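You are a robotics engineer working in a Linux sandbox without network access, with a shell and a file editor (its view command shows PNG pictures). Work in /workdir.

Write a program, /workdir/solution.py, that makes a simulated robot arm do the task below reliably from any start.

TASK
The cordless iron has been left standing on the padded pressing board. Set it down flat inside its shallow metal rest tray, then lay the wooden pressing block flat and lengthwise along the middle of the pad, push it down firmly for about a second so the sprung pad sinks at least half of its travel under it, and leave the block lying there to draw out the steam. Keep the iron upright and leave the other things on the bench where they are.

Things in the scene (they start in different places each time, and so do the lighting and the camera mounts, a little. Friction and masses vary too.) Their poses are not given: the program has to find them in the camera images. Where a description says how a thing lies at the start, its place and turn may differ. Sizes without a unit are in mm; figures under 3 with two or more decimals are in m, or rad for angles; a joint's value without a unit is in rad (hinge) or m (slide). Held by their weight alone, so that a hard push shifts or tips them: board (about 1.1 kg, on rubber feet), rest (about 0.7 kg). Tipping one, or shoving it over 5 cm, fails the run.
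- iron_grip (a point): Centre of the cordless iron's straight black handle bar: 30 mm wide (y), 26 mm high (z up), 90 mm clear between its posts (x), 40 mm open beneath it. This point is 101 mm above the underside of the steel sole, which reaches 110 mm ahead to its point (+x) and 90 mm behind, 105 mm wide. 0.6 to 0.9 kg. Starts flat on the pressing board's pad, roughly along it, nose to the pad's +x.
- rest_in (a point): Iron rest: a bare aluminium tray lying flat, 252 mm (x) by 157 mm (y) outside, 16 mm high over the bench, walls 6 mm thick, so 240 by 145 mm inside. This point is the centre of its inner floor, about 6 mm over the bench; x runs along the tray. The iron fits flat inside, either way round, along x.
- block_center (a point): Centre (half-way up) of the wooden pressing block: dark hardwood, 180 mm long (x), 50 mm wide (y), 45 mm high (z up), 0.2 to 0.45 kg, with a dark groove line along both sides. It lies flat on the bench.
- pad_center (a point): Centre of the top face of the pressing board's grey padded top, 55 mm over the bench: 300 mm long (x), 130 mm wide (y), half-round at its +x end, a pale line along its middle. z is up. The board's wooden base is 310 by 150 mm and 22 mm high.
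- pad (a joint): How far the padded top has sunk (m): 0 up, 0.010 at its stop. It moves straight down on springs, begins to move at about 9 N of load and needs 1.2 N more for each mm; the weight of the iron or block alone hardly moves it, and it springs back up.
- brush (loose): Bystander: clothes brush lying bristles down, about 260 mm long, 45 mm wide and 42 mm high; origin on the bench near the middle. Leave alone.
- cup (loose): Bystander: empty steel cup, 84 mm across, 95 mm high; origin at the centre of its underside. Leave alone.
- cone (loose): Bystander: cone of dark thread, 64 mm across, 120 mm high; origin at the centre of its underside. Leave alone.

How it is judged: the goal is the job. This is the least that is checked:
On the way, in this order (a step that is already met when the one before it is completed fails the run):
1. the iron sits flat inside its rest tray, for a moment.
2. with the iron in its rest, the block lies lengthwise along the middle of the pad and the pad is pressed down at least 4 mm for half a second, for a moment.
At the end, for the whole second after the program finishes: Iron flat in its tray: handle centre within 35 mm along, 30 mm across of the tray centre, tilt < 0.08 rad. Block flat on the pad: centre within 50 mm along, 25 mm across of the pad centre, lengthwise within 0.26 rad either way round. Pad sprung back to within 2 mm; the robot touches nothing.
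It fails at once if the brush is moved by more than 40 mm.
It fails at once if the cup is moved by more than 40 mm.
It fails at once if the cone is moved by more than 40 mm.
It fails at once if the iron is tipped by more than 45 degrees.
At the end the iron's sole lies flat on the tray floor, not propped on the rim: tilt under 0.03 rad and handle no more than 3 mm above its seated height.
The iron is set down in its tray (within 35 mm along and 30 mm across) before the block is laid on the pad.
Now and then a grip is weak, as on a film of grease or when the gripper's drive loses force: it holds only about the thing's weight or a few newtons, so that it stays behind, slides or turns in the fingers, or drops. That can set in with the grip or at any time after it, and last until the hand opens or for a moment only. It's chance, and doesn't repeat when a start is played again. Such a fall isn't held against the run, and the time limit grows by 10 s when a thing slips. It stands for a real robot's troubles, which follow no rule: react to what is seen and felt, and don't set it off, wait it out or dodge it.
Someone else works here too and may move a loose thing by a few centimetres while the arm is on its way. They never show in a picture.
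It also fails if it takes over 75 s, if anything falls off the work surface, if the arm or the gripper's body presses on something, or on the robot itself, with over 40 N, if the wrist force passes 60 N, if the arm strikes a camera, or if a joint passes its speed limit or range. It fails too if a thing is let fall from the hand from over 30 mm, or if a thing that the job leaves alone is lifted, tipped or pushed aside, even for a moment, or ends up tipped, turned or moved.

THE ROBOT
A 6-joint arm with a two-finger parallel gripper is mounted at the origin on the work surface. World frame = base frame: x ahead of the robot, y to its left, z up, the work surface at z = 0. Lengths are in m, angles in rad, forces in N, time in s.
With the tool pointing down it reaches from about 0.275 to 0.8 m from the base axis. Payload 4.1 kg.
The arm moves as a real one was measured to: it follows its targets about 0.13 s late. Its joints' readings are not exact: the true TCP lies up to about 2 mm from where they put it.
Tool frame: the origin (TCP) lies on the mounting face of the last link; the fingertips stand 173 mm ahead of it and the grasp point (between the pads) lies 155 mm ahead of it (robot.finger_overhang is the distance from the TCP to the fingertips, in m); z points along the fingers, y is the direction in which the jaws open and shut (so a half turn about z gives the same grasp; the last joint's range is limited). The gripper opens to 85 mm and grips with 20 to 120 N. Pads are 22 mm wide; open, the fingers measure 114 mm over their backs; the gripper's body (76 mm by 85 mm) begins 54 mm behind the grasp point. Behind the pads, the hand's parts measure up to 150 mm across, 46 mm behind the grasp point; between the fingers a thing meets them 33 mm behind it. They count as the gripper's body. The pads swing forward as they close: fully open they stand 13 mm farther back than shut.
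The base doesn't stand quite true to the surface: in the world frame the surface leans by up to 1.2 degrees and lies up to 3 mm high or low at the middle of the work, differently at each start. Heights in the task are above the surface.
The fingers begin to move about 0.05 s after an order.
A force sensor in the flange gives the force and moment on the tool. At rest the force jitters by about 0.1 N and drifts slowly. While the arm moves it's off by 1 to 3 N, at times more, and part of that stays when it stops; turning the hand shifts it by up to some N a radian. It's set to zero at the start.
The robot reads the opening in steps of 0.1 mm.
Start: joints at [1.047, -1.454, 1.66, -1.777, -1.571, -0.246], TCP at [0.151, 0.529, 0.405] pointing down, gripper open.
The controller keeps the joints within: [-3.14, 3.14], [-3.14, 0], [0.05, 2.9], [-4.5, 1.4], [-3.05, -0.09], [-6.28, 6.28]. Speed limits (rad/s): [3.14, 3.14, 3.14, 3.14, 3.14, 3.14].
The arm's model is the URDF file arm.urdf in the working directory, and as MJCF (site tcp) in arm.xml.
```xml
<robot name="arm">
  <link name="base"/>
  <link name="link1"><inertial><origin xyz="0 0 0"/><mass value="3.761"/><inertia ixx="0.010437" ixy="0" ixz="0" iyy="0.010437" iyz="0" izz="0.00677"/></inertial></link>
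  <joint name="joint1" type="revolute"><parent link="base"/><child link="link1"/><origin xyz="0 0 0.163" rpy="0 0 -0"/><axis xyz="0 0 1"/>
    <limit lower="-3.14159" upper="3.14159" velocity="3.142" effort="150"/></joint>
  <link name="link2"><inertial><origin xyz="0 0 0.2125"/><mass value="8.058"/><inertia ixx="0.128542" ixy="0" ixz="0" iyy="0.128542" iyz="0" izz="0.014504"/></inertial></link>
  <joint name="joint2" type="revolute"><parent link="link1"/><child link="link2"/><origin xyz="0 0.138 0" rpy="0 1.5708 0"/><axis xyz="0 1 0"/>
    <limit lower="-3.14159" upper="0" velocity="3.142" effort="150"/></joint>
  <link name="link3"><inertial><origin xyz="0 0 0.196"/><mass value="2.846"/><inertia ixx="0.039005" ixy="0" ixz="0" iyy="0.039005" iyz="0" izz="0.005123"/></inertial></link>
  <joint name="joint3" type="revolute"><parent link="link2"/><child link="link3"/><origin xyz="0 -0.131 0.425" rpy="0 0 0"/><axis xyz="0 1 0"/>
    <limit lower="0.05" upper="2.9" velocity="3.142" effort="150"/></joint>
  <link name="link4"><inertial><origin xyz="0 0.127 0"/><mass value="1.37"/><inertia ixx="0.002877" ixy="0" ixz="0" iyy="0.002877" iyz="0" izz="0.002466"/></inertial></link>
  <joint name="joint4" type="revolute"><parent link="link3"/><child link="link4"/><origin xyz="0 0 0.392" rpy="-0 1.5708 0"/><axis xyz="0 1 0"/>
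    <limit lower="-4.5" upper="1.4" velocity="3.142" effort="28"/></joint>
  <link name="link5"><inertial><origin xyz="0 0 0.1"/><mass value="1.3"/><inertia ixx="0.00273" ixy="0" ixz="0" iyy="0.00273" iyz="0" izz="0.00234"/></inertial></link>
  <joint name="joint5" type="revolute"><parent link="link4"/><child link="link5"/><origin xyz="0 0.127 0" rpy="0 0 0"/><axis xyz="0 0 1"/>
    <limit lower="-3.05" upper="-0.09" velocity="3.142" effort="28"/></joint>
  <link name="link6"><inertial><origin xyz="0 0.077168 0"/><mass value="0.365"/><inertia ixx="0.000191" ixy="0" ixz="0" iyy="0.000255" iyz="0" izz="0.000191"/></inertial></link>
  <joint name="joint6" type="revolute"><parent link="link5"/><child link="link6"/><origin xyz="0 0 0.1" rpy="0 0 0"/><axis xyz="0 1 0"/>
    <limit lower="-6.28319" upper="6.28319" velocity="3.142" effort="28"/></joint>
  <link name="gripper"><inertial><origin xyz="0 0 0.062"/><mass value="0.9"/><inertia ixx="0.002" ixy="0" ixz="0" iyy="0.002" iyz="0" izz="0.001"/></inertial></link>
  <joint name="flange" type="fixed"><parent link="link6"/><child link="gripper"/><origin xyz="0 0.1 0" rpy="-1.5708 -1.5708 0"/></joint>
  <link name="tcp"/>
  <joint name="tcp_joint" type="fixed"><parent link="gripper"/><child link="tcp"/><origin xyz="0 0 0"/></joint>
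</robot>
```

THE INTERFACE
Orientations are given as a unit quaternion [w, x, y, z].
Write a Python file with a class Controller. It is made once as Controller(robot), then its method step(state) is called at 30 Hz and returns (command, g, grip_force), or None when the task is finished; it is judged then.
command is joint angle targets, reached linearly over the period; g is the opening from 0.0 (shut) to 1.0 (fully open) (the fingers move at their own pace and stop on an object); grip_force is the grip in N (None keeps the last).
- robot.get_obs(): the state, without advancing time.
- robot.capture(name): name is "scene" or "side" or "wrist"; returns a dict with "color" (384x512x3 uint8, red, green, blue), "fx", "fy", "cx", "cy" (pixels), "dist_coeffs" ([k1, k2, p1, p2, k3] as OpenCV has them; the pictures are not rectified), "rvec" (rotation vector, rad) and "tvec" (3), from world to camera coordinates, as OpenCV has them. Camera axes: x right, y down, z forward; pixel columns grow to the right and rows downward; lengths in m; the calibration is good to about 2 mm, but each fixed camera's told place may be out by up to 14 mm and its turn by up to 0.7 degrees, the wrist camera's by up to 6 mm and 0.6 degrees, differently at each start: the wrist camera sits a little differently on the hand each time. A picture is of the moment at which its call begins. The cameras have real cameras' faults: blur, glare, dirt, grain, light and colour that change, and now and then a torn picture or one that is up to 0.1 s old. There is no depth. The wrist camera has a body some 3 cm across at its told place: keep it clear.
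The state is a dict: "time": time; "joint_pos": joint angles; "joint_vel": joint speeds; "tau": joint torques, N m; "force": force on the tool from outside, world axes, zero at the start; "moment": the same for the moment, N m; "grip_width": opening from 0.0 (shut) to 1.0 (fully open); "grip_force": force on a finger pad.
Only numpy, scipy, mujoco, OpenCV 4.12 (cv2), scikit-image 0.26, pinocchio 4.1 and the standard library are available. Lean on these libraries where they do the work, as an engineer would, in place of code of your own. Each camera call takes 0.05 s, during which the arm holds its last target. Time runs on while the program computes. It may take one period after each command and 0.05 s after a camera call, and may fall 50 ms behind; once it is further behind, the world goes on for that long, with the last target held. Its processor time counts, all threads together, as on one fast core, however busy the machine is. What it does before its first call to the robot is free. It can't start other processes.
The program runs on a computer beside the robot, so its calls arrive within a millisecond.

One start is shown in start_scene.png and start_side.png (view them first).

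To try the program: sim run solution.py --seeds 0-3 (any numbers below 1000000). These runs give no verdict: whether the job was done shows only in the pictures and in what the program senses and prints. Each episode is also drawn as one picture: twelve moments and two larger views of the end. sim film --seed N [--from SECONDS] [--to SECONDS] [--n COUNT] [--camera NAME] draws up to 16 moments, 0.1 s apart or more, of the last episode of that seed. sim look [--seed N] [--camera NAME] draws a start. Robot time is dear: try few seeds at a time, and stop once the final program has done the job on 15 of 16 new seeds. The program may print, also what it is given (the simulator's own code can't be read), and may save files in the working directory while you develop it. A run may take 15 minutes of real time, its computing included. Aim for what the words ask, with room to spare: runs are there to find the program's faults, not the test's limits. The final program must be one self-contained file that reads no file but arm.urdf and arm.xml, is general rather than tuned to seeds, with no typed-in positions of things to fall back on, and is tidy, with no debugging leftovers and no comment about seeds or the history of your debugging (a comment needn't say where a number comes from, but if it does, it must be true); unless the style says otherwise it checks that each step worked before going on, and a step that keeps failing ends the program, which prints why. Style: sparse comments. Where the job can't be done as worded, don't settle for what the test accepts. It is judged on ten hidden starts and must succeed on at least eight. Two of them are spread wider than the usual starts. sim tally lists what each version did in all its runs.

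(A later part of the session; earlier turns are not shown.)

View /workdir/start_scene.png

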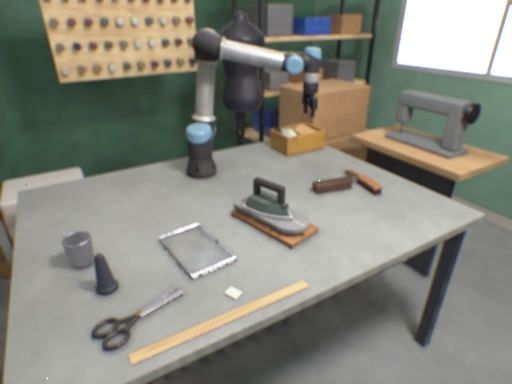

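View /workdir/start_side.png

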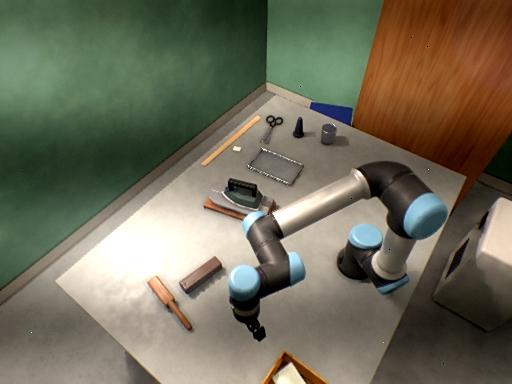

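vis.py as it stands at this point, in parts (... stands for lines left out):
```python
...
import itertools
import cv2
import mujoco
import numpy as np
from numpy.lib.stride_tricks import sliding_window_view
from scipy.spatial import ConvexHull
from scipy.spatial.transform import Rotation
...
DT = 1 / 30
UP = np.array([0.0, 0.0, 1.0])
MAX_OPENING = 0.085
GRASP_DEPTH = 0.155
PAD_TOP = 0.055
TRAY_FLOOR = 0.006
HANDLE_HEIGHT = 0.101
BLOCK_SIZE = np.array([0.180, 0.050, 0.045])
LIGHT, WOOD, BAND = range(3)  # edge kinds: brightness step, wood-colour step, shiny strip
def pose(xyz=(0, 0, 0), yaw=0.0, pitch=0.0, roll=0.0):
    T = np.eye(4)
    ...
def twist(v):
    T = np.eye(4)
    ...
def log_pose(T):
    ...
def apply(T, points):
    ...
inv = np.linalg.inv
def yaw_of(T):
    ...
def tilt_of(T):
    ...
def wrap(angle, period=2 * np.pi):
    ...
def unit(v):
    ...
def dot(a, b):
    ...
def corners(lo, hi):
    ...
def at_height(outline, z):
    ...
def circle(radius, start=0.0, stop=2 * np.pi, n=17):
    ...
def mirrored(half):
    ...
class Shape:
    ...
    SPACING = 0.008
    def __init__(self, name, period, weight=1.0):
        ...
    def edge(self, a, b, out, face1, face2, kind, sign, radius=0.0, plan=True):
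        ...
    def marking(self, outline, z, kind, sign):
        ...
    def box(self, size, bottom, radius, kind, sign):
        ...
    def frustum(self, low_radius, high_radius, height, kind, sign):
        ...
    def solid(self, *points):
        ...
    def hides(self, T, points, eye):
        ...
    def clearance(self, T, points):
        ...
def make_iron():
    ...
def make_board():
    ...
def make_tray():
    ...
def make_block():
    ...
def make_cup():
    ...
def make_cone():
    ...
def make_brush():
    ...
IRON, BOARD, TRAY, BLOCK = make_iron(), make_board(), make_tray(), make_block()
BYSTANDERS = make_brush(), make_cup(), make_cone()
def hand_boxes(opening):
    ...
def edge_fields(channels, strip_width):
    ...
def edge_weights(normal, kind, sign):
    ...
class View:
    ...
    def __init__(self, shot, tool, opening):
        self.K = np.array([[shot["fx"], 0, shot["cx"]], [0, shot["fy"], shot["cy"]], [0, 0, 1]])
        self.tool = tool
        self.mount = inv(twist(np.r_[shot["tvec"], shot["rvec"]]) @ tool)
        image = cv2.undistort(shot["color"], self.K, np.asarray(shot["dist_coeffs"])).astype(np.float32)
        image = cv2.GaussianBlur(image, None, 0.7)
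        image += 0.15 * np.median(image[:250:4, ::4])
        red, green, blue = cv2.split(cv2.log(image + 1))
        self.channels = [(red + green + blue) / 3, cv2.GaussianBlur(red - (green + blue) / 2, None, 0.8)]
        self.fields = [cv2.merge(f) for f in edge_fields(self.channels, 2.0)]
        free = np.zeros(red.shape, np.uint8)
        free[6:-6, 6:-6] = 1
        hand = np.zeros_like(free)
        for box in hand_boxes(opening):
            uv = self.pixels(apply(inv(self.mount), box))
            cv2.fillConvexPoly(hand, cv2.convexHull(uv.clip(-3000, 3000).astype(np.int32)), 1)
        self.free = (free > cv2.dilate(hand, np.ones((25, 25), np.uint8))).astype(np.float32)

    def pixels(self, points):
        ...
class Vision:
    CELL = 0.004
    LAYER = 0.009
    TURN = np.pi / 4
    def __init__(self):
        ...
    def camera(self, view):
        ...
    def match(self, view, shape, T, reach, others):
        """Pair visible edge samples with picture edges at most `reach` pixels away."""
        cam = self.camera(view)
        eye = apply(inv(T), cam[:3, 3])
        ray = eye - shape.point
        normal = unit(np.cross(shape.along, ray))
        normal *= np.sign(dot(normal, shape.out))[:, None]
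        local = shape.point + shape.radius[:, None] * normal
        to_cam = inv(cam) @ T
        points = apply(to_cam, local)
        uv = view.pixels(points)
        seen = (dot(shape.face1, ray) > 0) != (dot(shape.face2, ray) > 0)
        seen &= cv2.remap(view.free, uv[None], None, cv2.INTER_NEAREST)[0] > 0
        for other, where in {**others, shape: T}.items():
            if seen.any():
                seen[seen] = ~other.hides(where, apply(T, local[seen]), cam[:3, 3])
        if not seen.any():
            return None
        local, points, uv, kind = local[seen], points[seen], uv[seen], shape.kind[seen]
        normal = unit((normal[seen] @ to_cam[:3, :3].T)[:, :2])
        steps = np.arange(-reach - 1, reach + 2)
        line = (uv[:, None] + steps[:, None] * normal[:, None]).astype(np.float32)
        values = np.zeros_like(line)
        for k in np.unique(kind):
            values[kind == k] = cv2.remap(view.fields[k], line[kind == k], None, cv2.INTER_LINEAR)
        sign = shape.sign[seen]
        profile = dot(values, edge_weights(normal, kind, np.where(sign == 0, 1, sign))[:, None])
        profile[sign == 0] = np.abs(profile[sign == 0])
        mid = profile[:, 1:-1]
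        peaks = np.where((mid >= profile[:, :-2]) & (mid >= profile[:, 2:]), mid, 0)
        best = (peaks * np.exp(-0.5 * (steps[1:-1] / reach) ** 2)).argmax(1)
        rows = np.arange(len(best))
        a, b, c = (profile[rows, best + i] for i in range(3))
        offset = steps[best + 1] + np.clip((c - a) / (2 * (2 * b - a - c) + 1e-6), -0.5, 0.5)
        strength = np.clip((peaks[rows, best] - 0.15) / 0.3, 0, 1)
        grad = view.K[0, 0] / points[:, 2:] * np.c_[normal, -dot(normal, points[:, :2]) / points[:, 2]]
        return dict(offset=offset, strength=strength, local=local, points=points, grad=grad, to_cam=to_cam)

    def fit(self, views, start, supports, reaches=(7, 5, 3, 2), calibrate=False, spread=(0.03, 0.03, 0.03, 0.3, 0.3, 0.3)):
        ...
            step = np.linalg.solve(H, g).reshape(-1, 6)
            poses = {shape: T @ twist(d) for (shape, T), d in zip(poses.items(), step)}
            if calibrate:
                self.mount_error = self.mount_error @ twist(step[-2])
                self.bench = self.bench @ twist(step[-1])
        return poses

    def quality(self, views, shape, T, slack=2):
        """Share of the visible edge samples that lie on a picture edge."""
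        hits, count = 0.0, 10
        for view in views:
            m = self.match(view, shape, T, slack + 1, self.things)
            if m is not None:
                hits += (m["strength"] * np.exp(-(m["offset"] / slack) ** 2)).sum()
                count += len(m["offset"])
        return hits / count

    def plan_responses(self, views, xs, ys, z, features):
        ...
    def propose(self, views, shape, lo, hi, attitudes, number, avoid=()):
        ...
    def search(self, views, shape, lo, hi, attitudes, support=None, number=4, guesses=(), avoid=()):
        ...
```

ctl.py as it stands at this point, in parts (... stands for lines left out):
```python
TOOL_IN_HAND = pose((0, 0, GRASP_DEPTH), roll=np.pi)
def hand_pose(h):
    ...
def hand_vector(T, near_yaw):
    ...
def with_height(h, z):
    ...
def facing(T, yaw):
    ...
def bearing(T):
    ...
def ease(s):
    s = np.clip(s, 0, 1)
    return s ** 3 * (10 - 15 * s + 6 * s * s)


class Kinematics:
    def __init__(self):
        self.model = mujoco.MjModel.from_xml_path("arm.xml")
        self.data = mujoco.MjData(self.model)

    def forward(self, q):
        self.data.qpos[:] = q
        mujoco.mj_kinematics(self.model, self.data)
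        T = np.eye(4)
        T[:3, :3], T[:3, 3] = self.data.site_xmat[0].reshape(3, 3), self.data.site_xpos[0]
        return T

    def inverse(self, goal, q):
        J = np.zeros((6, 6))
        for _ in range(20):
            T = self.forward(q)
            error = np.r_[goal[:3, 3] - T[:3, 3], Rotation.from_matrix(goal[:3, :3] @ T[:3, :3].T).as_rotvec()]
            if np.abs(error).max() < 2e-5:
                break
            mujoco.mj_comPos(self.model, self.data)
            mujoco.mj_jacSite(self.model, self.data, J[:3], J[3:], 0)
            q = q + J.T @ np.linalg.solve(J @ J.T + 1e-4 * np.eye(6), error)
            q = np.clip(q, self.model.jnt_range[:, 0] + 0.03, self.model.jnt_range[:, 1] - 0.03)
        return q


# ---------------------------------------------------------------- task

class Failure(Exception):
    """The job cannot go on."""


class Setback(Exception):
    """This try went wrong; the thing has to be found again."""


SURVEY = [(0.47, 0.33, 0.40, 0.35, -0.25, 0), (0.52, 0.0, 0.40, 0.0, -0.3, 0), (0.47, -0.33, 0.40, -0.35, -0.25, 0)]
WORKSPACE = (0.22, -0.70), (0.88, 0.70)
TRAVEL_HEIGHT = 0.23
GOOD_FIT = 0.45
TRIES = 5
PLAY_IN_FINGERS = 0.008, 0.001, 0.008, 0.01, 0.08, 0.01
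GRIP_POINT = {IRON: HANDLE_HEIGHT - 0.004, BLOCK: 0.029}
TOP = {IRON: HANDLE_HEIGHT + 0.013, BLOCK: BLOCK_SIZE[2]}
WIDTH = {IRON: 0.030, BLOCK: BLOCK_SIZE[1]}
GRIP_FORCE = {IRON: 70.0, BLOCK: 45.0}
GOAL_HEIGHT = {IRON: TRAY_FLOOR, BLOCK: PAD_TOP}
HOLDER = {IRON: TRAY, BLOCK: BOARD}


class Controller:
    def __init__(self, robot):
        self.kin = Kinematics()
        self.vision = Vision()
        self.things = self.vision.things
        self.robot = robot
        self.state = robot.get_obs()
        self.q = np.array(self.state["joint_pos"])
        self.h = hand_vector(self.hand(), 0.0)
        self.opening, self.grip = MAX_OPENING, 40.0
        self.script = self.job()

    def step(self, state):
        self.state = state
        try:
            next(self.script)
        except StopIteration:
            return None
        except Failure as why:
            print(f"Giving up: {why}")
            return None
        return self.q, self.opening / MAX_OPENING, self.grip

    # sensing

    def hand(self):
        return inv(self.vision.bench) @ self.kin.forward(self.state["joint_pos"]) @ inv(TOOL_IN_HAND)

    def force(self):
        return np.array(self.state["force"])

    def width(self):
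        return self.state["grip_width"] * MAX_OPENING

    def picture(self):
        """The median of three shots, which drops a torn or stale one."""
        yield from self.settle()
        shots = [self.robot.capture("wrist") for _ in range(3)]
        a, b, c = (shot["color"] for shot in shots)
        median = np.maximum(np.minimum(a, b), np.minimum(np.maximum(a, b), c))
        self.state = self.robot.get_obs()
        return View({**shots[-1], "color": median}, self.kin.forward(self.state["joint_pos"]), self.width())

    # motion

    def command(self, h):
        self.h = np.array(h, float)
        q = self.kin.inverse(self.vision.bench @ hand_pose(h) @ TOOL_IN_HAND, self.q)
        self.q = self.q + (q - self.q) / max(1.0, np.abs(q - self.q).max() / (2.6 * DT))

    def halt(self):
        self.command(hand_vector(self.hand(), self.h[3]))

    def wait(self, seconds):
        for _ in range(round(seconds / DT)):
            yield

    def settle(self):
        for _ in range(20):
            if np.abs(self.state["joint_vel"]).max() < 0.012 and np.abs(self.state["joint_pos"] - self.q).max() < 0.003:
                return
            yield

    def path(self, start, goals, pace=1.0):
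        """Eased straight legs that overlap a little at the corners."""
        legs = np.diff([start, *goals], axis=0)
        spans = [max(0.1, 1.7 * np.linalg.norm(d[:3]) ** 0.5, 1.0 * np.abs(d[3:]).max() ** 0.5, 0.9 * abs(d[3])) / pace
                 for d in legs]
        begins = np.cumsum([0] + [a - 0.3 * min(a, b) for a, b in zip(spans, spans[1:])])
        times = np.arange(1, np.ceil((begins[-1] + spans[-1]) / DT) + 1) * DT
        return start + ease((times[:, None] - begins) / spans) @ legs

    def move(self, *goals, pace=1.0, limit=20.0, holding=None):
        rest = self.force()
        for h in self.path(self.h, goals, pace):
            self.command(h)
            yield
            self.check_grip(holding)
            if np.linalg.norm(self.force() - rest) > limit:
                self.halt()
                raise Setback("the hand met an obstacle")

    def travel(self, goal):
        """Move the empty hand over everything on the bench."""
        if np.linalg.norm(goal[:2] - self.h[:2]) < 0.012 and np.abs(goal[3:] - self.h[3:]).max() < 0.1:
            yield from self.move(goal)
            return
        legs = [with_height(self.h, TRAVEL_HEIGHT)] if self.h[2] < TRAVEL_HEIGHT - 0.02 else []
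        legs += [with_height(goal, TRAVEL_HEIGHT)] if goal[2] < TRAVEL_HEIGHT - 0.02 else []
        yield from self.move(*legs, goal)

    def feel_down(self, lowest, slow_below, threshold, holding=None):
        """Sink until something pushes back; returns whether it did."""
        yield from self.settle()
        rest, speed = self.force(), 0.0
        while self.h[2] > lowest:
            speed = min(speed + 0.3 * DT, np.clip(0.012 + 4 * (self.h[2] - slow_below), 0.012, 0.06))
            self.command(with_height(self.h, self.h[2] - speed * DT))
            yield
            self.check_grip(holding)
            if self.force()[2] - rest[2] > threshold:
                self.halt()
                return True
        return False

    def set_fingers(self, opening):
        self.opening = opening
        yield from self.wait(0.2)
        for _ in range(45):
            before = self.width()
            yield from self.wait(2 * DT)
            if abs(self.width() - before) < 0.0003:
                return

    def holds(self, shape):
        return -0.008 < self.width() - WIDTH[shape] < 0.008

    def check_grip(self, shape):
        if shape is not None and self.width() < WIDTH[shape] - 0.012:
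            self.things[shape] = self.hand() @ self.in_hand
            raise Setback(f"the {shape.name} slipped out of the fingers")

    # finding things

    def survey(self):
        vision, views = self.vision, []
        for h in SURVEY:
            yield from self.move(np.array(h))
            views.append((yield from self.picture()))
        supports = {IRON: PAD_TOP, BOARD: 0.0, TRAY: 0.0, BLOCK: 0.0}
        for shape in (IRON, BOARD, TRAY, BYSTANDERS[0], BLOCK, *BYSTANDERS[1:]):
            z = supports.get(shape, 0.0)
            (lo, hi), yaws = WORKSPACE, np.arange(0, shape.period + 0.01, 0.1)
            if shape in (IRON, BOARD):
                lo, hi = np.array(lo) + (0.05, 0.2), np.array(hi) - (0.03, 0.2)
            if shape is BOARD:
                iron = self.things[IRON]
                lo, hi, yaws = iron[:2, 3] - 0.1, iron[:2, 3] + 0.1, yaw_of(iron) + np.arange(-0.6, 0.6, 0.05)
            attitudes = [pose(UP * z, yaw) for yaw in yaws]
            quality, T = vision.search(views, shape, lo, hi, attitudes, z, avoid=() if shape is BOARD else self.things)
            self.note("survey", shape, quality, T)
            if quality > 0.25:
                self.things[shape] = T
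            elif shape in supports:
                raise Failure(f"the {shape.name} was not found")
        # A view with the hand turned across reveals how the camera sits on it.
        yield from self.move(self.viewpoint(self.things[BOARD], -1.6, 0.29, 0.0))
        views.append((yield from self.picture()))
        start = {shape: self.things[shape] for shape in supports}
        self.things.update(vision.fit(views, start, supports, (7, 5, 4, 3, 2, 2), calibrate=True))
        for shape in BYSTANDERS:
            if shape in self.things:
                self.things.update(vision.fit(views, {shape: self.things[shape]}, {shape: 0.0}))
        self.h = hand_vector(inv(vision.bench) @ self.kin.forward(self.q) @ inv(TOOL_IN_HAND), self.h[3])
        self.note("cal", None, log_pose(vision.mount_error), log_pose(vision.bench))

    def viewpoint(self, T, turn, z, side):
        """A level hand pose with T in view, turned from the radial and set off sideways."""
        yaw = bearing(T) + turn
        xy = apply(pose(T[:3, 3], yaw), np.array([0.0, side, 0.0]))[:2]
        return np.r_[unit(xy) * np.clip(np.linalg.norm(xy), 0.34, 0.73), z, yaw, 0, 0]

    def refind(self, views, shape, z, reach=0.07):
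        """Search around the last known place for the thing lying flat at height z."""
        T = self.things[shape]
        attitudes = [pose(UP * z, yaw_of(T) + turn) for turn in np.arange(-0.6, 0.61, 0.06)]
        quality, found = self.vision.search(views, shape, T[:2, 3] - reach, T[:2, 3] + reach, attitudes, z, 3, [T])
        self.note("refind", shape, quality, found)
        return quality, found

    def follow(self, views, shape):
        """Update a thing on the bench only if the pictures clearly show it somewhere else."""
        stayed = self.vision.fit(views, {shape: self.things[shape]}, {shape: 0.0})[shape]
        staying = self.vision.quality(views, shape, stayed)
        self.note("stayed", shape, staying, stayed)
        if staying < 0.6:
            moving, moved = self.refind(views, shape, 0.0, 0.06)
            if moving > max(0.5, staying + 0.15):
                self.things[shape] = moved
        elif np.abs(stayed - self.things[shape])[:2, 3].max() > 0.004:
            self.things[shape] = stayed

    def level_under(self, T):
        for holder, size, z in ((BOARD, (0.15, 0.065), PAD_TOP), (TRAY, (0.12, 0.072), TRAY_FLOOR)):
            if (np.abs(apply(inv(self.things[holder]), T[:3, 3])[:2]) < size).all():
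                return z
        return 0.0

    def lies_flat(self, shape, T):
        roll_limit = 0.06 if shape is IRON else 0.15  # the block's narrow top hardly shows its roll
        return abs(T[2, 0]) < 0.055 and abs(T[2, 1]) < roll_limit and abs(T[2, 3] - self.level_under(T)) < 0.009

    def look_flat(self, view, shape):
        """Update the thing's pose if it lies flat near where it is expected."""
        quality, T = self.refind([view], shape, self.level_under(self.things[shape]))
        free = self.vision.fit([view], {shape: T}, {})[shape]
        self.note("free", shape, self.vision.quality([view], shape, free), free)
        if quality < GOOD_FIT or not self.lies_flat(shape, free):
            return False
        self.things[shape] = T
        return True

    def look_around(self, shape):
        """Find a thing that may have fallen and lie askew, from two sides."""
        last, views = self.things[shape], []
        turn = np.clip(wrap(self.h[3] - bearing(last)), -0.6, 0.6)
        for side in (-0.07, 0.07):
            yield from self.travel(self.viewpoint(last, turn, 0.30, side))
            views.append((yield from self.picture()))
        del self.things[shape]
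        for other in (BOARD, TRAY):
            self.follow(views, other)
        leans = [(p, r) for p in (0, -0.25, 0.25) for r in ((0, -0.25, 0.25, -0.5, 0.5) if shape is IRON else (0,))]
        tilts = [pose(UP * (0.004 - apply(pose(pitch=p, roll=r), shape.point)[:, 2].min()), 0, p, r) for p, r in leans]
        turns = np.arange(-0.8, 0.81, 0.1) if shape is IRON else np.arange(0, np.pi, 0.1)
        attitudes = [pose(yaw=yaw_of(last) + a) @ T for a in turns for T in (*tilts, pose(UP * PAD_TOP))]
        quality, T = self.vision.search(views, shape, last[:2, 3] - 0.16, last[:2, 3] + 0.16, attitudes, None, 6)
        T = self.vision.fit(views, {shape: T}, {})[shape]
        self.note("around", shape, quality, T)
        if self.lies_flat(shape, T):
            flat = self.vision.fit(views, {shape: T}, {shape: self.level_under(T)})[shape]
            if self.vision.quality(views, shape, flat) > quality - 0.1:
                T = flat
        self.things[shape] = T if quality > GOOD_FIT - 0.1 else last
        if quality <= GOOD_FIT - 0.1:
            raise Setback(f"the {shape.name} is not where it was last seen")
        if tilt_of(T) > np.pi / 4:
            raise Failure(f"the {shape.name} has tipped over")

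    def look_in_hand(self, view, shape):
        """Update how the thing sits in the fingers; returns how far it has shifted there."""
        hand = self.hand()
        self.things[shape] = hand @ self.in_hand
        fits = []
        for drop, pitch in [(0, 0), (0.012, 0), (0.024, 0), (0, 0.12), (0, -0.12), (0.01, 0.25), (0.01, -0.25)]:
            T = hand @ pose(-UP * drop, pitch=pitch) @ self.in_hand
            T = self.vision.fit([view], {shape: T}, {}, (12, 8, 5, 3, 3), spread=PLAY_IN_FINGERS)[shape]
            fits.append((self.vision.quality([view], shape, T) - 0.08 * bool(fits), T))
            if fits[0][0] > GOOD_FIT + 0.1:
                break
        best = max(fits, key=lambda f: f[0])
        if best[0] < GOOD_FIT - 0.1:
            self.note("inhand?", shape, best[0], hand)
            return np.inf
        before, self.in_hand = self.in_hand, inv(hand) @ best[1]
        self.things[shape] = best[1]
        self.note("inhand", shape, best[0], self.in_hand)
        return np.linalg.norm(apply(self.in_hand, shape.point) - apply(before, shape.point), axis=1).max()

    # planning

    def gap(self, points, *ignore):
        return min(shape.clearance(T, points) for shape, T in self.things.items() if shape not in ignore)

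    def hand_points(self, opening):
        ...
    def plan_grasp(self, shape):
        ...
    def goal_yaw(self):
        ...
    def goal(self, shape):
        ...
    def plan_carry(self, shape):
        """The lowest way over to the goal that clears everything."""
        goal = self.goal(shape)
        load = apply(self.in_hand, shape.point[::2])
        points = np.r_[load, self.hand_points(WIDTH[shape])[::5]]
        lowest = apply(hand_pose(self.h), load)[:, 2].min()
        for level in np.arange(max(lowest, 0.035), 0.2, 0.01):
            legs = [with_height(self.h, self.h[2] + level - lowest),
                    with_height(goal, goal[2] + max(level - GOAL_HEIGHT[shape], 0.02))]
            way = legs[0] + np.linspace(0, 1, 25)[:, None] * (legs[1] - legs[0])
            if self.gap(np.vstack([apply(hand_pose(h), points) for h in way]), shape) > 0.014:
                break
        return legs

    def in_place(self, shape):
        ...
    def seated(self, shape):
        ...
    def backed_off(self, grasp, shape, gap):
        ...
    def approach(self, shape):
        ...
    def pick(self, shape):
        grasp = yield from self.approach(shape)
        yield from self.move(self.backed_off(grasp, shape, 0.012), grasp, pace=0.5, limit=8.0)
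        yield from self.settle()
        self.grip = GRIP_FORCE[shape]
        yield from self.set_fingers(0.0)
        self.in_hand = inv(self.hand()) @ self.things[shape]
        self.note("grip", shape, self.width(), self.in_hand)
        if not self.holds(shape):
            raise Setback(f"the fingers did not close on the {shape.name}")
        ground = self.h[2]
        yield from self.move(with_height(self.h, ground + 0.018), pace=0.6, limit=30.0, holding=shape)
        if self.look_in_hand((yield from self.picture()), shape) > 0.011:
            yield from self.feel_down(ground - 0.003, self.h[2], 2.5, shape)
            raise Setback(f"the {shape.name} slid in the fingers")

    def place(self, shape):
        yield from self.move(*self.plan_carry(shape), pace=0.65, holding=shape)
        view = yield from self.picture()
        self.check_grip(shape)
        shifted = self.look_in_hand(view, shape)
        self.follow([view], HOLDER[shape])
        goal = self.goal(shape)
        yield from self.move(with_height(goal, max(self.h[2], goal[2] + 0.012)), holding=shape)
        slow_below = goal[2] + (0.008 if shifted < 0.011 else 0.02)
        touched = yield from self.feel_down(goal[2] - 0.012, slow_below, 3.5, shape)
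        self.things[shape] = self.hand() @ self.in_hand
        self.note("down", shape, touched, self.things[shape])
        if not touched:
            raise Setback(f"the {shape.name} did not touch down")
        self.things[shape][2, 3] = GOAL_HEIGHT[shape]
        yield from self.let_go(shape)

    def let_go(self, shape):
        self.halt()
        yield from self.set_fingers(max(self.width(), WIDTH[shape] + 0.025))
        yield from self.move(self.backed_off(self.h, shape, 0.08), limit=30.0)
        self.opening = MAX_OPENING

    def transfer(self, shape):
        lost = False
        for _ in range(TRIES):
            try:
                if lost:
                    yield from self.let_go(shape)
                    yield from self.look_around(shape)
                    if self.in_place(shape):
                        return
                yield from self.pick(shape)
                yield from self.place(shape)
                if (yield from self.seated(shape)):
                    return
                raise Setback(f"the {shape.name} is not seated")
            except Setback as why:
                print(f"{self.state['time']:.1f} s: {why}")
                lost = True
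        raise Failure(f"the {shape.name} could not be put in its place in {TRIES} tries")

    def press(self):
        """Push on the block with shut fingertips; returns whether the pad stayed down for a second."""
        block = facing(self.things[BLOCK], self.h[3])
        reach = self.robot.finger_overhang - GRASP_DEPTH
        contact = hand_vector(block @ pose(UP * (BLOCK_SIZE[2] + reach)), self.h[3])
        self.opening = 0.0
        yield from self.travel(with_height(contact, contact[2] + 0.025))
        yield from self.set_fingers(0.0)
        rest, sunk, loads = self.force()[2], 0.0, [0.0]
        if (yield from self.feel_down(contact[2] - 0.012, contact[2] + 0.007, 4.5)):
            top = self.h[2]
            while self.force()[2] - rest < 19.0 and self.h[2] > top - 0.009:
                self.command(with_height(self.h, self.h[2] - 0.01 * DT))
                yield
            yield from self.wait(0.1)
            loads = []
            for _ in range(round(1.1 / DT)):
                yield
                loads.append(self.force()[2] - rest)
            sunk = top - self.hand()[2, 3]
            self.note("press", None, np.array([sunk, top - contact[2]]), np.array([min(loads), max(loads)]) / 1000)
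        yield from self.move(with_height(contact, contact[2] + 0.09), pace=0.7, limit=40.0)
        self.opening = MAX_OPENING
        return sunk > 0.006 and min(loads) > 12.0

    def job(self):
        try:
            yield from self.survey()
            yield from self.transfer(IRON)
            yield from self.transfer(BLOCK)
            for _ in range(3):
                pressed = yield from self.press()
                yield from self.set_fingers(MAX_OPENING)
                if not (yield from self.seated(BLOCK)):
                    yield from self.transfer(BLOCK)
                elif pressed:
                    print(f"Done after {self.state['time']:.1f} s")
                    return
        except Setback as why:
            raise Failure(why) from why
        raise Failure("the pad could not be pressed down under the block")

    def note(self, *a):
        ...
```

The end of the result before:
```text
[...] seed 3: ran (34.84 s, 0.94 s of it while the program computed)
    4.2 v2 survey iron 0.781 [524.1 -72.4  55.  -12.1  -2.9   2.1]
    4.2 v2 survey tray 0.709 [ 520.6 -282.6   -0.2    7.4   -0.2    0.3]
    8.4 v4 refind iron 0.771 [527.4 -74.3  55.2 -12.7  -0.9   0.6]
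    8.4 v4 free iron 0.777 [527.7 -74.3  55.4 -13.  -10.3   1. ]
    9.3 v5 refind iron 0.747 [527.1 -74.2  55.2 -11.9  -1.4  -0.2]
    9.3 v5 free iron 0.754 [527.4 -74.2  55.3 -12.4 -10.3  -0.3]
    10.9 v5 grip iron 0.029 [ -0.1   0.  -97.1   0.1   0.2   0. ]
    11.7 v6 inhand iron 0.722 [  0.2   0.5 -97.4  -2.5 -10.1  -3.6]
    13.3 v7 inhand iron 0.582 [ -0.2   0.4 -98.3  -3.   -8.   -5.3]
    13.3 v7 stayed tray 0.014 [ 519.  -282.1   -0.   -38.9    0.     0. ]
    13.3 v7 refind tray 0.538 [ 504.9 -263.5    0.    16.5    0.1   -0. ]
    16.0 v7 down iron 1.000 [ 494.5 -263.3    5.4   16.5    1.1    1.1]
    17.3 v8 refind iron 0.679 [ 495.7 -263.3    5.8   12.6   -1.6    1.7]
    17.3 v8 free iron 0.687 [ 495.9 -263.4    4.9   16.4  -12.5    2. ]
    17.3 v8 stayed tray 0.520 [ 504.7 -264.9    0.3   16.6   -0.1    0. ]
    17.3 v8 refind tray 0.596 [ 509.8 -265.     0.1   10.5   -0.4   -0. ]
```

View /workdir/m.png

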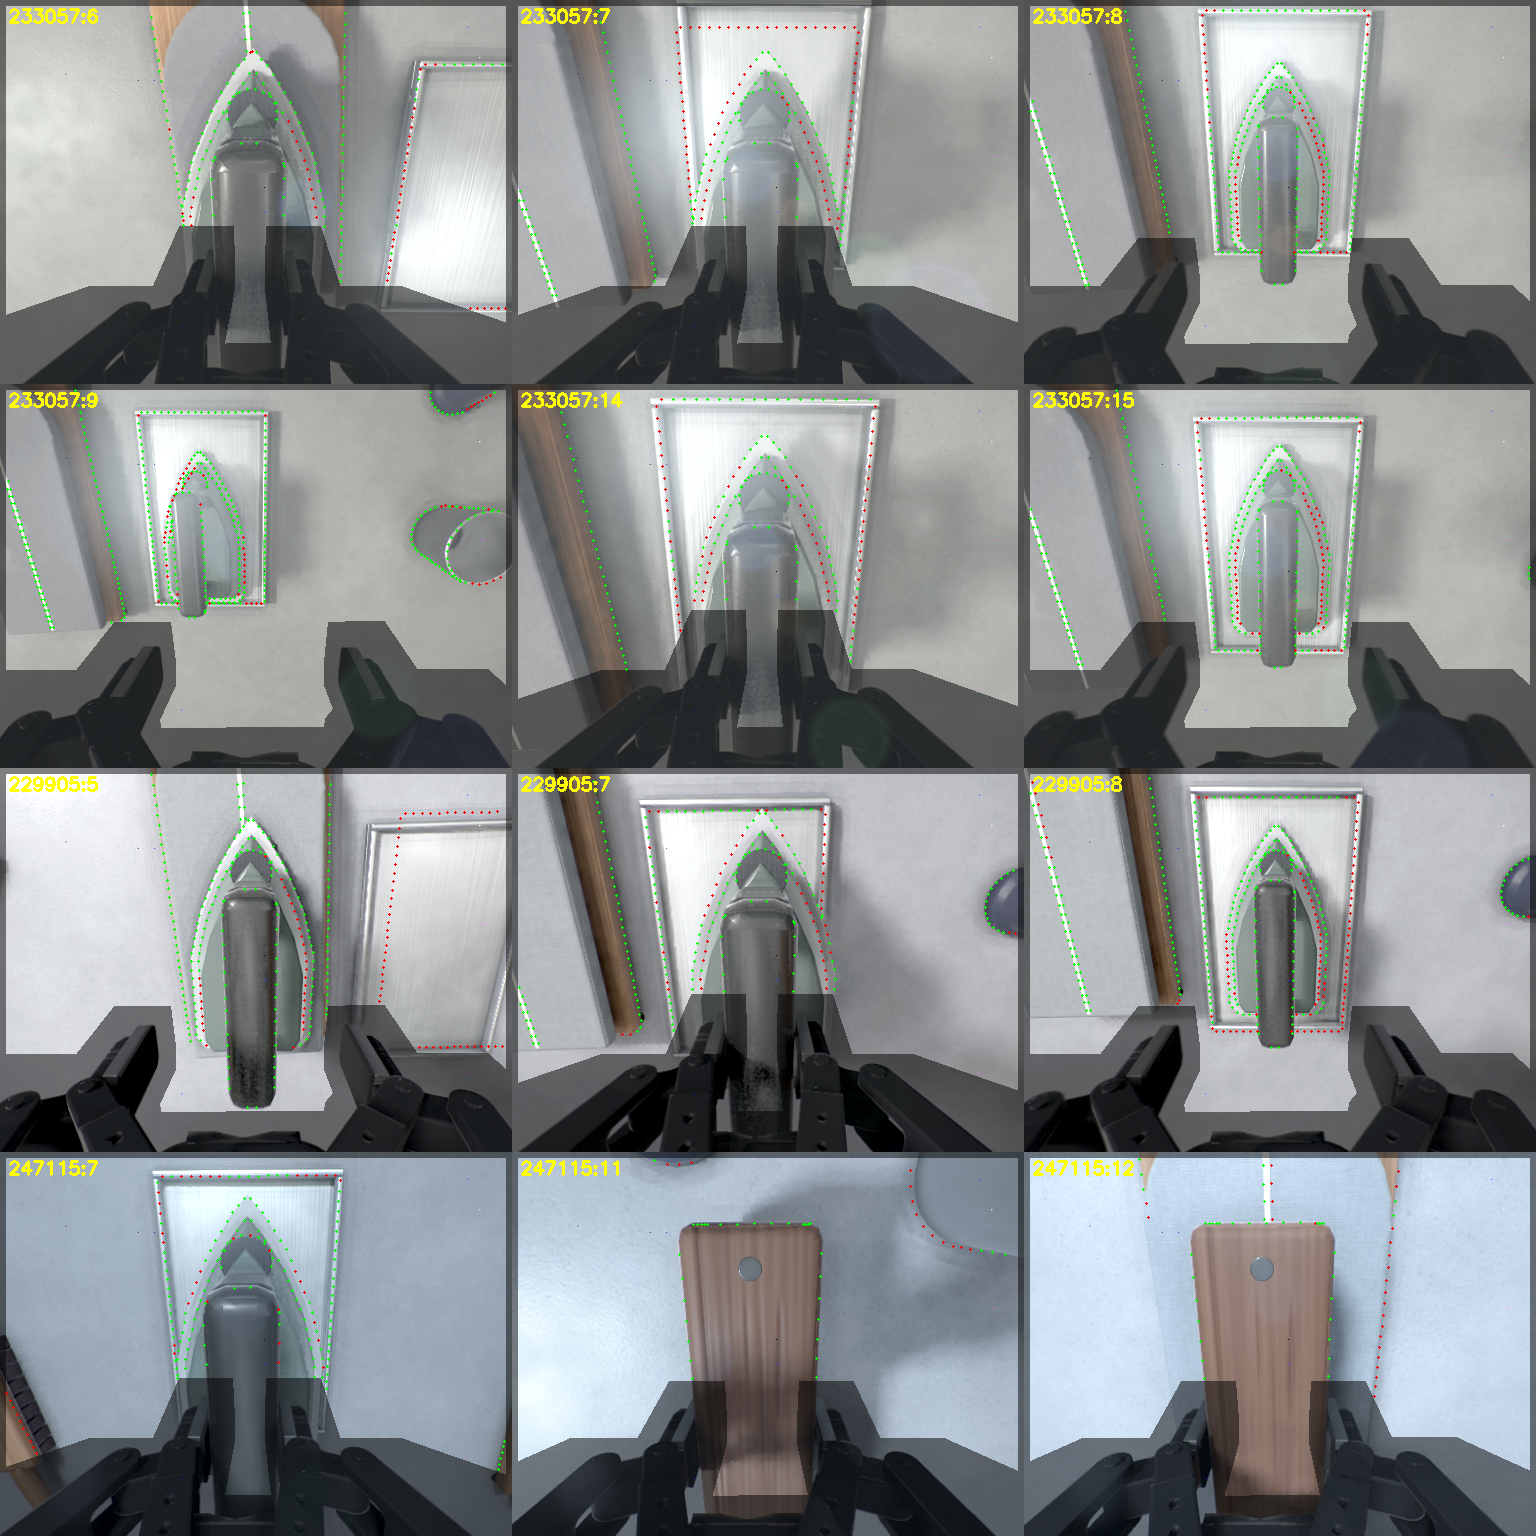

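```bash
cd /workdir; for s in $(seq 8 37); do sim look --seed $s --camera side | cut -d' ' -f2; done > looks.txt; python - <<'E'
import cv2,numpy as np,glob,pickle
ims=[]
for i,f in enumerate(open('looks.txt').read().split()):
    im=cv2.imread(f)[90:350,90:390].copy();cv2.putText(im,str(i+8),(5,20),0,.7,(0,255,255),2);ims.append(im)
cv2.imwrite('m.png',np.vstack([np.hstack(ims[i:i+6]) for i in range(0,30,6)]))
for f in glob.glob('data/r_*'):
    L=pickle.load(open(f,'rb'))['log'];k=(np.abs(L[:,19]-29.2)<1)&(L[:,20]>50)&(L[:,9]>.168)
    F=L[k,15];print(f,F[:3].mean().round(1),(F.max()-np.median(F)).round(1),F.std().round(2))
E
```

View /workdir/m.png

```text
data/r_238043.pkl -6.0 1.9 0.61
data/r_248279.pkl -7.1 1.2 0.48
data/r_243834.pkl -8.0 1.9 0.69
data/r_247115.pkl -7.1 1.1 0.52
data/r_239088.pkl -6.7 1.9 0.57
data/r_233057.pkl -6.1 0.8 0.46
data/r_229905.pkl -8.6 1.3 0.6
data/r_256594.pkl -7.8 1.9 0.69
```

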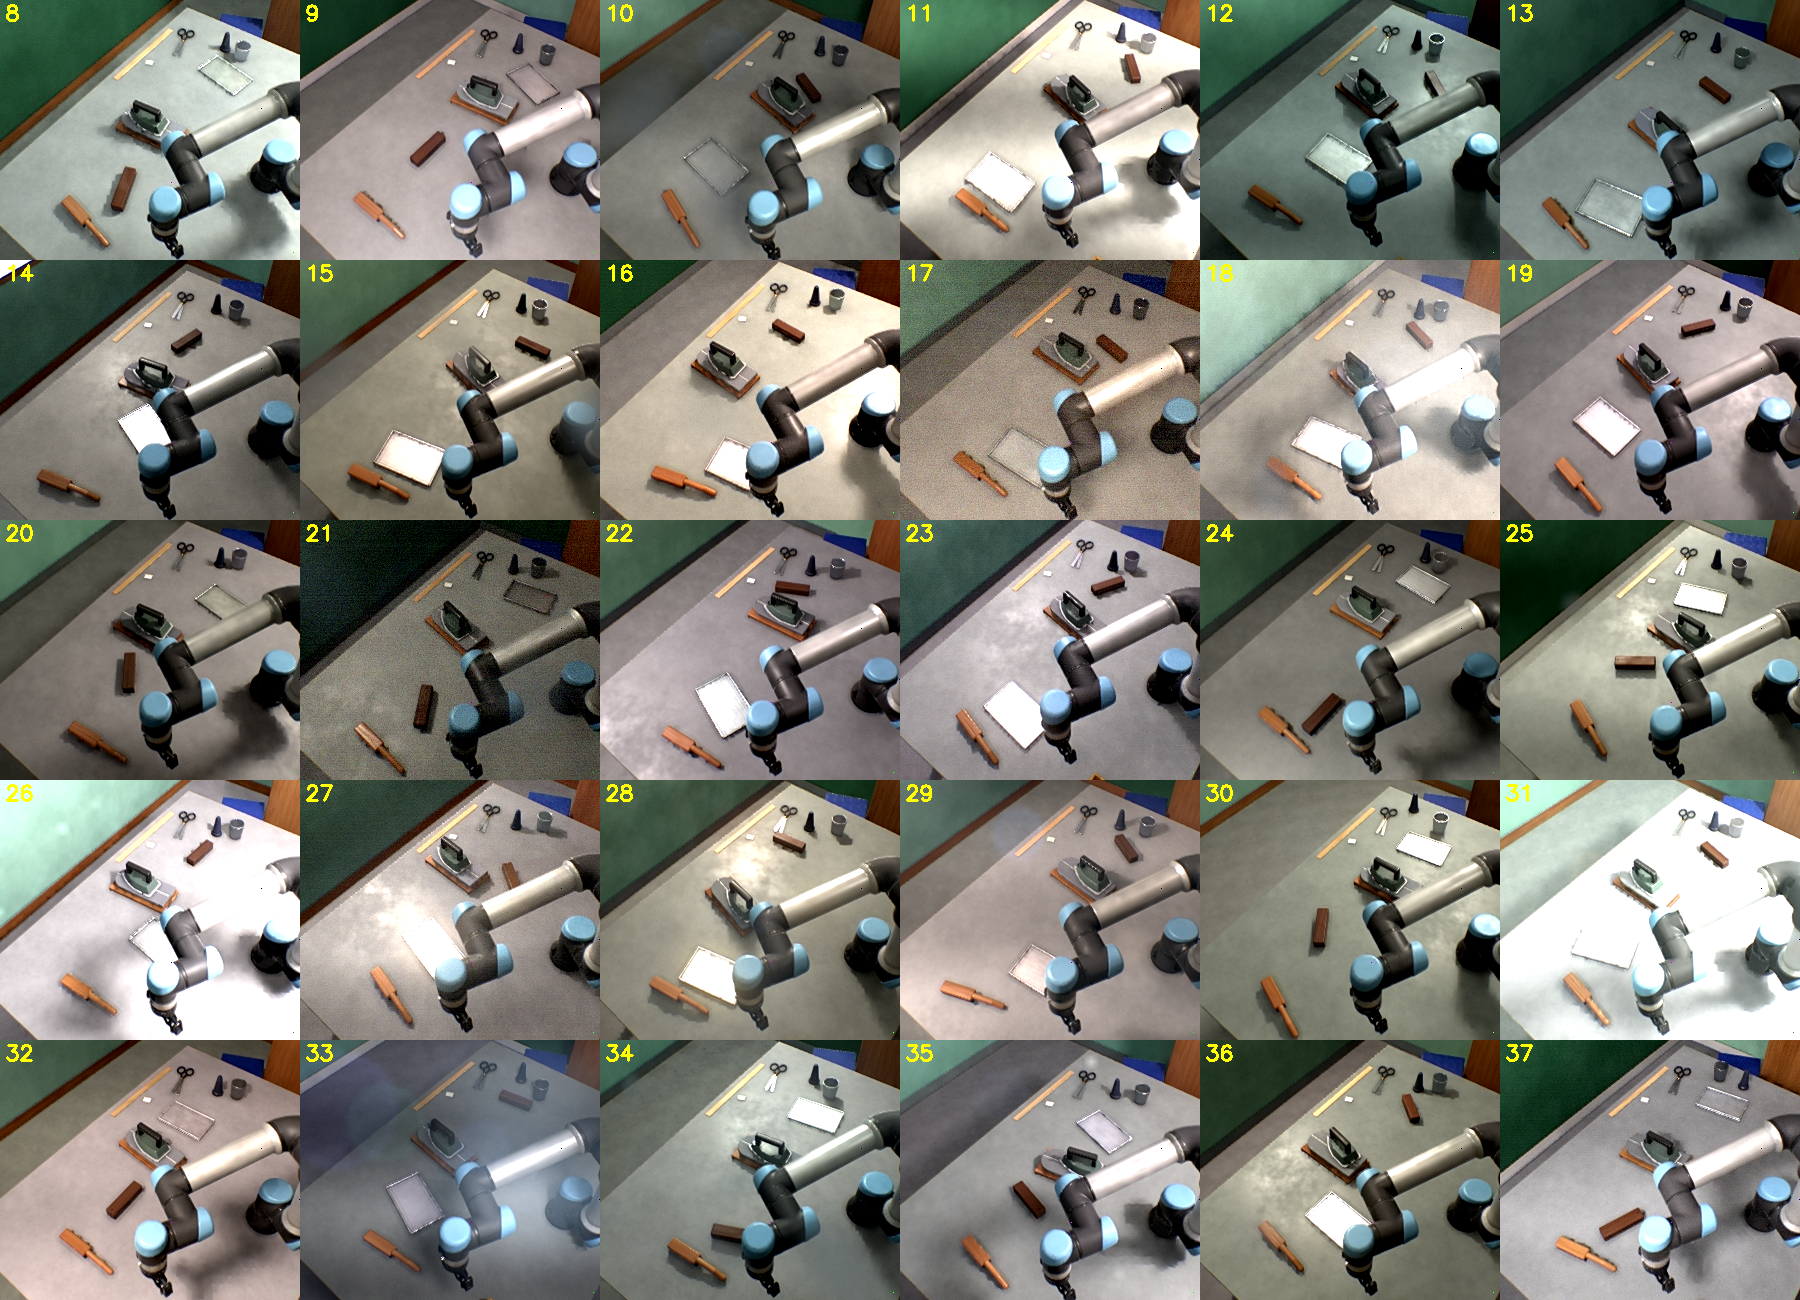

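```bash
cd /workdir; python - <<'E'
def rep(s,a,b):
    assert a in s,a
    return s.replace(a,b)
s=open('vis.py').read()
s=rep(s,"        self.fields = [cv2.merge(f) for f in edge_fields(self.channels, 2.0)]","        self.strip_width = max(2.0, 0.0035 * shot[\"fx\"] / (tool @ self.mount)[2, 3])\n        self.fields = [cv2.merge(f) for f in edge_fields(self.channels, self.strip_width)]")
s=rep(s,"""        normal = unit(np.cross(shape.along, ray))
        normal *= np.sign""","""        normal = np.cross(shape.along, unit(ray))
        crosswise = np.linalg.norm(normal, axis=1) > 0.25
        normal = unit(normal) * np.sign""")
s=rep(s,"seen = (dot(shape.face1, ray) > 0) != (dot(shape.face2, ray) > 0)","seen = crosswise & ((dot(shape.face1, ray) > 0) != (dot(shape.face2, ray) > 0))")
s=rep(s,"""        steps = np.arange(-reach - 1, reach + 2)
        line = (uv[:, None] + steps[:, None] * normal[:, None]).astype(np.float32)
""","""        steps = np.arange(-reach - 1, reach + 2)
        stride = np.where(kind == BAND, view.strip_width / 2, 1.0)[:, None]
        line = (uv[:, None] + steps[:, None] * (stride * normal)[:, None]).astype(np.float32)
""")
s=rep(s,"grad = view.K[0, 0] / points[:, 2:] * np.c_","grad = view.K[0, 0] / points[:, 2:] / stride * np.c_")
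s=rep(s,"def quality(self, views, shape, T, slack=2):","def quality(self, views, shape, T):")
s=rep(s,"slack + 1","3");s=rep(s,"/ slack)","/ 2)")
open('vis.py','w').write(s)

s=open('ctl.py').read()
# survey with a second sweep
a=s.index("    def survey(self):");b=s.index("        # A view with the hand turned")
s=s[:a]+'''    def detect(self, views):
        """Search the whole bench; returns the quality of the worst fit among the things to work with."""
        self.things.clear()
        worst = 1.0
        for shape in (IRON, BOARD, TRAY, BYSTANDERS[0], BLOCK, *BYSTANDERS[1:]):
            z = START_HEIGHT.get(shape, 0.0)
            (lo, hi), yaws, avoid = WORKSPACE, np.arange(0, shape.period + 0.01, 0.1), self.things
            if shape is BOARD:
                iron = self.things[IRON]
                lo, hi, yaws, avoid = iron[:2, 3] - 0.1, iron[:2, 3] + 0.1, yaw_of(iron) + np.arange(-0.6, 0.6, 0.05), ()
            quality, T = self.vision.search(views, shape, lo, hi, [pose(UP * z, yaw) for yaw in yaws], z, avoid=avoid)
            self.note("survey", shape, quality, T)
            if shape in START_HEIGHT:
                worst = min(worst, quality)
            if shape in START_HEIGHT or quality > POOR_FIT:
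                self.things[shape] = T
        return worst

    def survey(self):
        vision, views = self.vision, []
        for sweep in SWEEPS:
            for h in sweep:
                yield from self.move(np.array(h))
                views.append((yield from self.picture()))
            quality = self.detect(views)
            if quality > GOOD_FIT + 0.05:
                break
        if quality < POOR_FIT - 0.1:
            raise Failure("the iron, board, tray and block were not all found")
'''+s[b:]
s=rep(s,"for shape in supports}\n        self.things.update(vision.fit(views, start, supports,","for shape in START_HEIGHT}\n        self.things.update(vision.fit(views, start, START_HEIGHT,")
a=s.index("SURVEY = ");b=s.index("WORKSPACE =")
s=s[:a]+'''SWEEPS = (  # hand poses to look from; the second sweep is made only if the first leaves doubt
    [(0.47, 0.33, 0.40, 0.35, -0.25, 0), (0.52, 0.0, 0.40, 0.0, -0.3, 0), (0.47, -0.33, 0.40, -0.35, -0.25, 0)],
    [(0.50, -0.36, 0.36, -1.3, 0, 0), (0.52, 0.0, 0.36, -0.8, 0, 0), (0.50, 0.36, 0.36, -0.6, 0, 0)],
)
'''+s[b:]
s=rep(s,"GOOD_FIT = 0.45\n","GOOD_FIT, POOR_FIT = 0.45, 0.35\n").replace("GOOD_FIT - 0.1","POOR_FIT")
s=rep(s,"GOAL_HEIGHT = {","SLIP_LIMIT = {IRON: 0.007, BLOCK: 0.008}\nSTART_HEIGHT = {IRON: PAD_TOP, BOARD: 0.0, TRAY: 0.0, BLOCK: 0.0}\nGOAL_HEIGHT = {")
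s=rep(s,"if moving > max(0.5, staying + 0.15):","if moving > max(GOOD_FIT, staying + 0.1):")
s=rep(s,"if staying < 0.6:","if staying < 0.65:")
s=rep(s,"""                self.things[shape] = moved
        elif np.abs(stayed - self.things[shape])[:2, 3].max() > 0.004:""","""                self.things[shape] = moved
                return
        if staying > 0.5 and np.abs(stayed - self.things[shape])[:2, 3].max() > 0.004:""")
# in-hand
a=s.index("    def look_in_hand");b=s.index("    # planning")
s=s[:a]+'''    def sits_firm(self, view, shape):
        """Whether the thing still sits in the fingers as before; if it has shifted, notes how."""
        hand, fits = self.hand(), []
        for drop, pitch in [(0, 0), (0.012, 0), (0.024, 0), (0, 0.12), (0, -0.12), (0.01, 0.25), (0.01, -0.25)]:
            T = hand @ pose(-UP * drop, pitch=pitch) @ self.in_hand
            T = self.vision.fit([view], {shape: T}, {}, (12, 8, 5, 3, 3), spread=PLAY_IN_FINGERS)[shape]
            fits.append((self.vision.quality([view], shape, T) - 0.08 * bool(fits), inv(hand) @ T))
            if fits[0][0] > GOOD_FIT + 0.1:
                break
        quality, seen = max(fits, key=lambda f: f[0])
        shift = np.linalg.norm(apply(seen - self.in_hand, shape.point), axis=1).max()
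        self.note("inhand", shape, quality, seen)
        if quality > POOR_FIT and shift > SLIP_LIMIT[shape] / 2:
            self.in_hand = seen
        self.things[shape] = hand @ self.in_hand
        return quality > POOR_FIT and shift < SLIP_LIMIT[shape]

'''+s[b:]
s=rep(s,"if self.look_in_hand((yield from self.picture()), shape) > 0.011:","if not self.sits_firm((yield from self.picture()), shape):")
s=rep(s,'''        if not self.holds(shape):
            raise Setback(f"the fingers did not close on the {shape.name}")
''','''        if abs(self.width() - WIDTH[shape]) > 0.008 or self.state["grip_force"] < self.grip / 2:
            raise Setback(f"the fingers did not close firmly on the {shape.name}")
        if shape is BLOCK and self.width() < BLOCK_SIZE[2] + 0.0015:
            raise Failure("the block has rolled onto its side and cannot be laid flat")
''')
s=rep(s,'''    def holds(self, shape):
        return -0.008 < self.width() - WIDTH[shape] < 0.008

''','')
a=s.index("    def place(self, shape):");b=s.index("        touched = yield")
s=s[:a]+'''    def carry(self, shape):
        """Should the iron sink onto something on the way, slide it back to where it stood."""
        start, rest, light = self.h, self.force()[2], 0
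        for _ in self.move(*self.plan_carry(shape), pace=0.65, holding=shape):
            yield
            light = light + 1 if shape is IRON and self.force()[2] - rest > 4.5 else 0
            if light == 3:
                yield from self.wait(0.2)
                if np.linalg.norm(self.h[:2] - start[:2]) < 0.12:
                    yield from self.move(start, pace=0.5, limit=15.0, holding=shape)
                yield from self.feel_down(self.h[2] - 0.02, self.h[2], 2.5, shape)
                raise Setback("the iron sank in the fingers")

    def place(self, shape):
        yield from self.carry(shape)
        view = yield from self.picture()
        self.check_grip(shape)
        firm = self.sits_firm(view, shape)
        if shape is IRON:
            self.follow([view], TRAY)
        goal = self.goal(shape)
        yield from self.move(with_height(goal, max(self.h[2], goal[2] + 0.012)), holding=shape)
        slow_below = goal[2] + (0.009 if firm else 0.02)
'''+s[b:]
s=rep(s,"""        goal = self.goal(shape)
        load = apply""","""        goal = self.goal(shape)
        if shape is IRON:  # stop a little ahead, where the camera sees the tray's far rim
            goal[:3] = apply(hand_pose(goal), np.array([0.03, 0, 0]))
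        load = apply""")
s=rep(s,"0.012, 0.06))","0.012, 0.045))")
s=rep(s,"contact[2] + 0.007","contact[2] + 0.009")
s=rep(s,"yield from self.move(self.backed_off(self.h, shape, 0.08), limit=30.0)","yield from self.move(self.backed_off(self.h, shape, 0.11), limit=30.0)")
s=rep(s,"contact[2] + 0.09)","contact[2] + 0.12)")
s=rep(s,"""            except Setback as why:
                print(f"{self.state['time']:.1f} s: {why}")
""","""            except Setback as why:
                print(f"{self.state['time']:.1f} s: {why}")
                yield from self.settle()
""")
open('ctl.py','w').write(s)
E
cat > r.sh <<'E'
cat vis.py ctl.py hook.py > dev.py; sim run dev.py --seeds $1 > o.txt; cat o.txt >> all.txt; grep -E "^seed.*(ran|:)|peaks|tag| s: |Giving|Done|around|Error|line|survey (iron|tray|block|board)" o.txt | sed 's/(forces.*limit)//'
E
sh r.sh 10,17,21,26,27,31,33
```

```text
seed 10: ran (34.61 s, 1.07 s of it while the program computed)
  peaks : {'wrist_N': 16.64, 'joint_speed': 0.82}
    tag 277044
    4.2 v2 survey iron 0.792 [ 504.7 -111.8   54.3 -113.7    0.7    2.2]
    4.2 v2 survey board 0.798 [ 512.9 -106.4   -0.8 -168.4    2.3   -0.9]
    4.2 v2 survey tray 0.806 [ 547.6  335.8    0.1 3013.7   -0.5   -0.7]
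    4.2 v2 survey block 0.725 [ 471.1 -274.1   -0.6 2677.4   -0.3   -0.3]
    Done after 33.3 s
seed 17: ran (36.0 s, 0.97 s of it while the program computed)
  peaks : {'wrist_N': 16.54, 'joint_speed': 0.82}
    tag 240193
    4.2 v2 survey iron 0.803 [564.8 -84.1  56.3 -54.7   0.8   3.6]
    4.2 v2 survey board 0.736 [598.6 -83.5   1.6 -69.1  -1.2   1.4]
    4.2 v2 survey tray 0.510 [431.3 418.6   0.1  94.5  -0.1  -0.3]
    4.2 v2 survey block 0.822 [ 447.8 -263.4   -0.2 2901.3    0.3   -0.5]
    Done after 34.7 s
seed 21: ran (35.63 s, 0.92 s of it while the program computed)
  peaks : {'wrist_N': 15.12, 'joint_speed': 0.82}
    tag 266587
    4.2 v2 survey iron 0.809 [ 605.4  -10.5   55.4 -264.5    1.9   -3.7]
    4.2 v2 survey board 0.892 [ 601.5  -18.9    0.3 -203.     3.5    0.1]
    4.2 v2 survey tray 0.667 [ 425.8 -436.     0.1  139.5    0.1   -0.3]
    4.2 v2 survey block 0.825 [ 460.6  387.4   -0.2 2093.3   -0.1   -0.2]
    Done after 34.3 s
seed 26: ran (75.42 s, 2.08 s of it while the program computed)
  peaks : {'wrist_N': 10.94, 'joint_speed': 0.82}
    tag 226741
    4.2 v2 survey iron 0.799 [666.3  34.4  55.6  43.8   0.2  -1.2]
    4.2 v2 survey board 0.778 [649.7  32.2   0.7 103.3   0.3  -1.1]
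    4.2 v2 survey tray 0.724 [ 396.7  225.1    0.1 3015.7   -0.5   -0. ]
    4.2 v2 survey block 0.677 [ 561.8 -335.6    0.  1516.7    0.    -0.6]
    11.5 s: the iron slid in the fingers
    14.3 v8 around iron 0.841 [672.2  31.   54.9  56.5   7.4  -0.6]
    31.8 s: the block slid in the fingers
    35.8 v18 around block 0.774 [ 562.  -340.7   -1.7 1508.2    4.1  143.1]
    42.4 s: the block slid in the fingers
    46.5 v22 around block 0.791 [  563.5  -340.8    -2.8 -1634.1    -5.9   -56.3]
    53.0 s: the block slid in the fingers
    57.0 v26 around block 0.796 [ 561.8 -340.6   -1.8 1505.6    3.1  107.8]
    63.5 s: the block slid in the fingers
    67.5 v30 around block 0.780 [  562.7  -340.7    -2.6 -1634.2    -9.6   -50.4]
    74.0 s: the block slid in the fingers
    Giving up: the block could not be put in its place in 5 tries
seed 27: ran (35.61 s, 1.18 s of it while the program computed)
  peaks : {'wrist_N': 15.59, 'joint_speed': 0.82}; upsets: ['rest was moved 32 mm at 12.7 s']
    tag 223294
    4.2 v2 survey iron 0.818 [ 692.1  -85.3   55.6 -121.    -0.3    4. ]
    4.2 v2 survey board 0.706 [666.5 -87.6   0.1 -81.4  -3.    1.1]
    4.2 v2 survey tray 0.732 [ 464.5  315.7    0.  2896.     0.2    0.3]
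    4.2 v2 survey block 0.690 [ 410.5 -194.1   -0.2 2463.3   -0.2   -0.3]
    Done after 34.3 s
seed 31: ran (35.74 s, 0.94 s of it while the program computed)
  peaks : {'wrist_N': 15.28, 'joint_speed': 0.82}; upsets: ['rest was moved 18 mm at 12.4 s']
    tag 216816
    4.2 v2 survey iron 0.846 [631.8   3.2  56.6 -65.3  -0.9  -1. ]
    4.2 v2 survey board 0.769 [627.5  11.3   1.1 -16.4  -3.9   1. ]
    4.2 v2 survey tray 0.586 [565.4 353.3   0.  377.7   0.2   0.7]
    4.2 v2 survey block 0.816 [ 486.9 -382.9   -0.  2866.9    0.3    0.4]
    Done after 34.4 s
seed 33: ran (35.78 s, 1.14 s of it while the program computed)
  peaks : {'wrist_N': 15.6, 'joint_speed': 0.82}; upsets: ['rest was moved 18 mm at 12.4 s']
    tag 245261
    4.2 v2 survey iron 0.791 [ 618.8   57.3   53.2 -123.3   -1.4   -0.3]
    4.2 v2 survey board 0.704 [ 616.6   60.3   -2.  -126.8   -0.9    1. ]
    4.2 v2 survey tray 0.659 [ 532.3  352.3   -0.2 2777.6    0.1   -0.5]
    4.2 v2 survey block 0.599 [ 523.7 -421.3   -0.2  150.2   -0.    -0.3]
    Done after 34.4 s
seed 10 drawn, picture: /workdir/pics/film_29_10.png
seed 17 drawn, picture: /workdir/pics/film_29_17.png
seed 21 drawn, picture: /workdir/pics/film_29_21.png
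seed 26 drawn, picture: /workdir/pics/film_29_26.png
seed 27 drawn, picture: /workdir/pics/film_29_27.png
seed 31 drawn, picture: /workdir/pics/film_29_31.png
seed 33 drawn, picture: /workdir/pics/film_29_33.png
```

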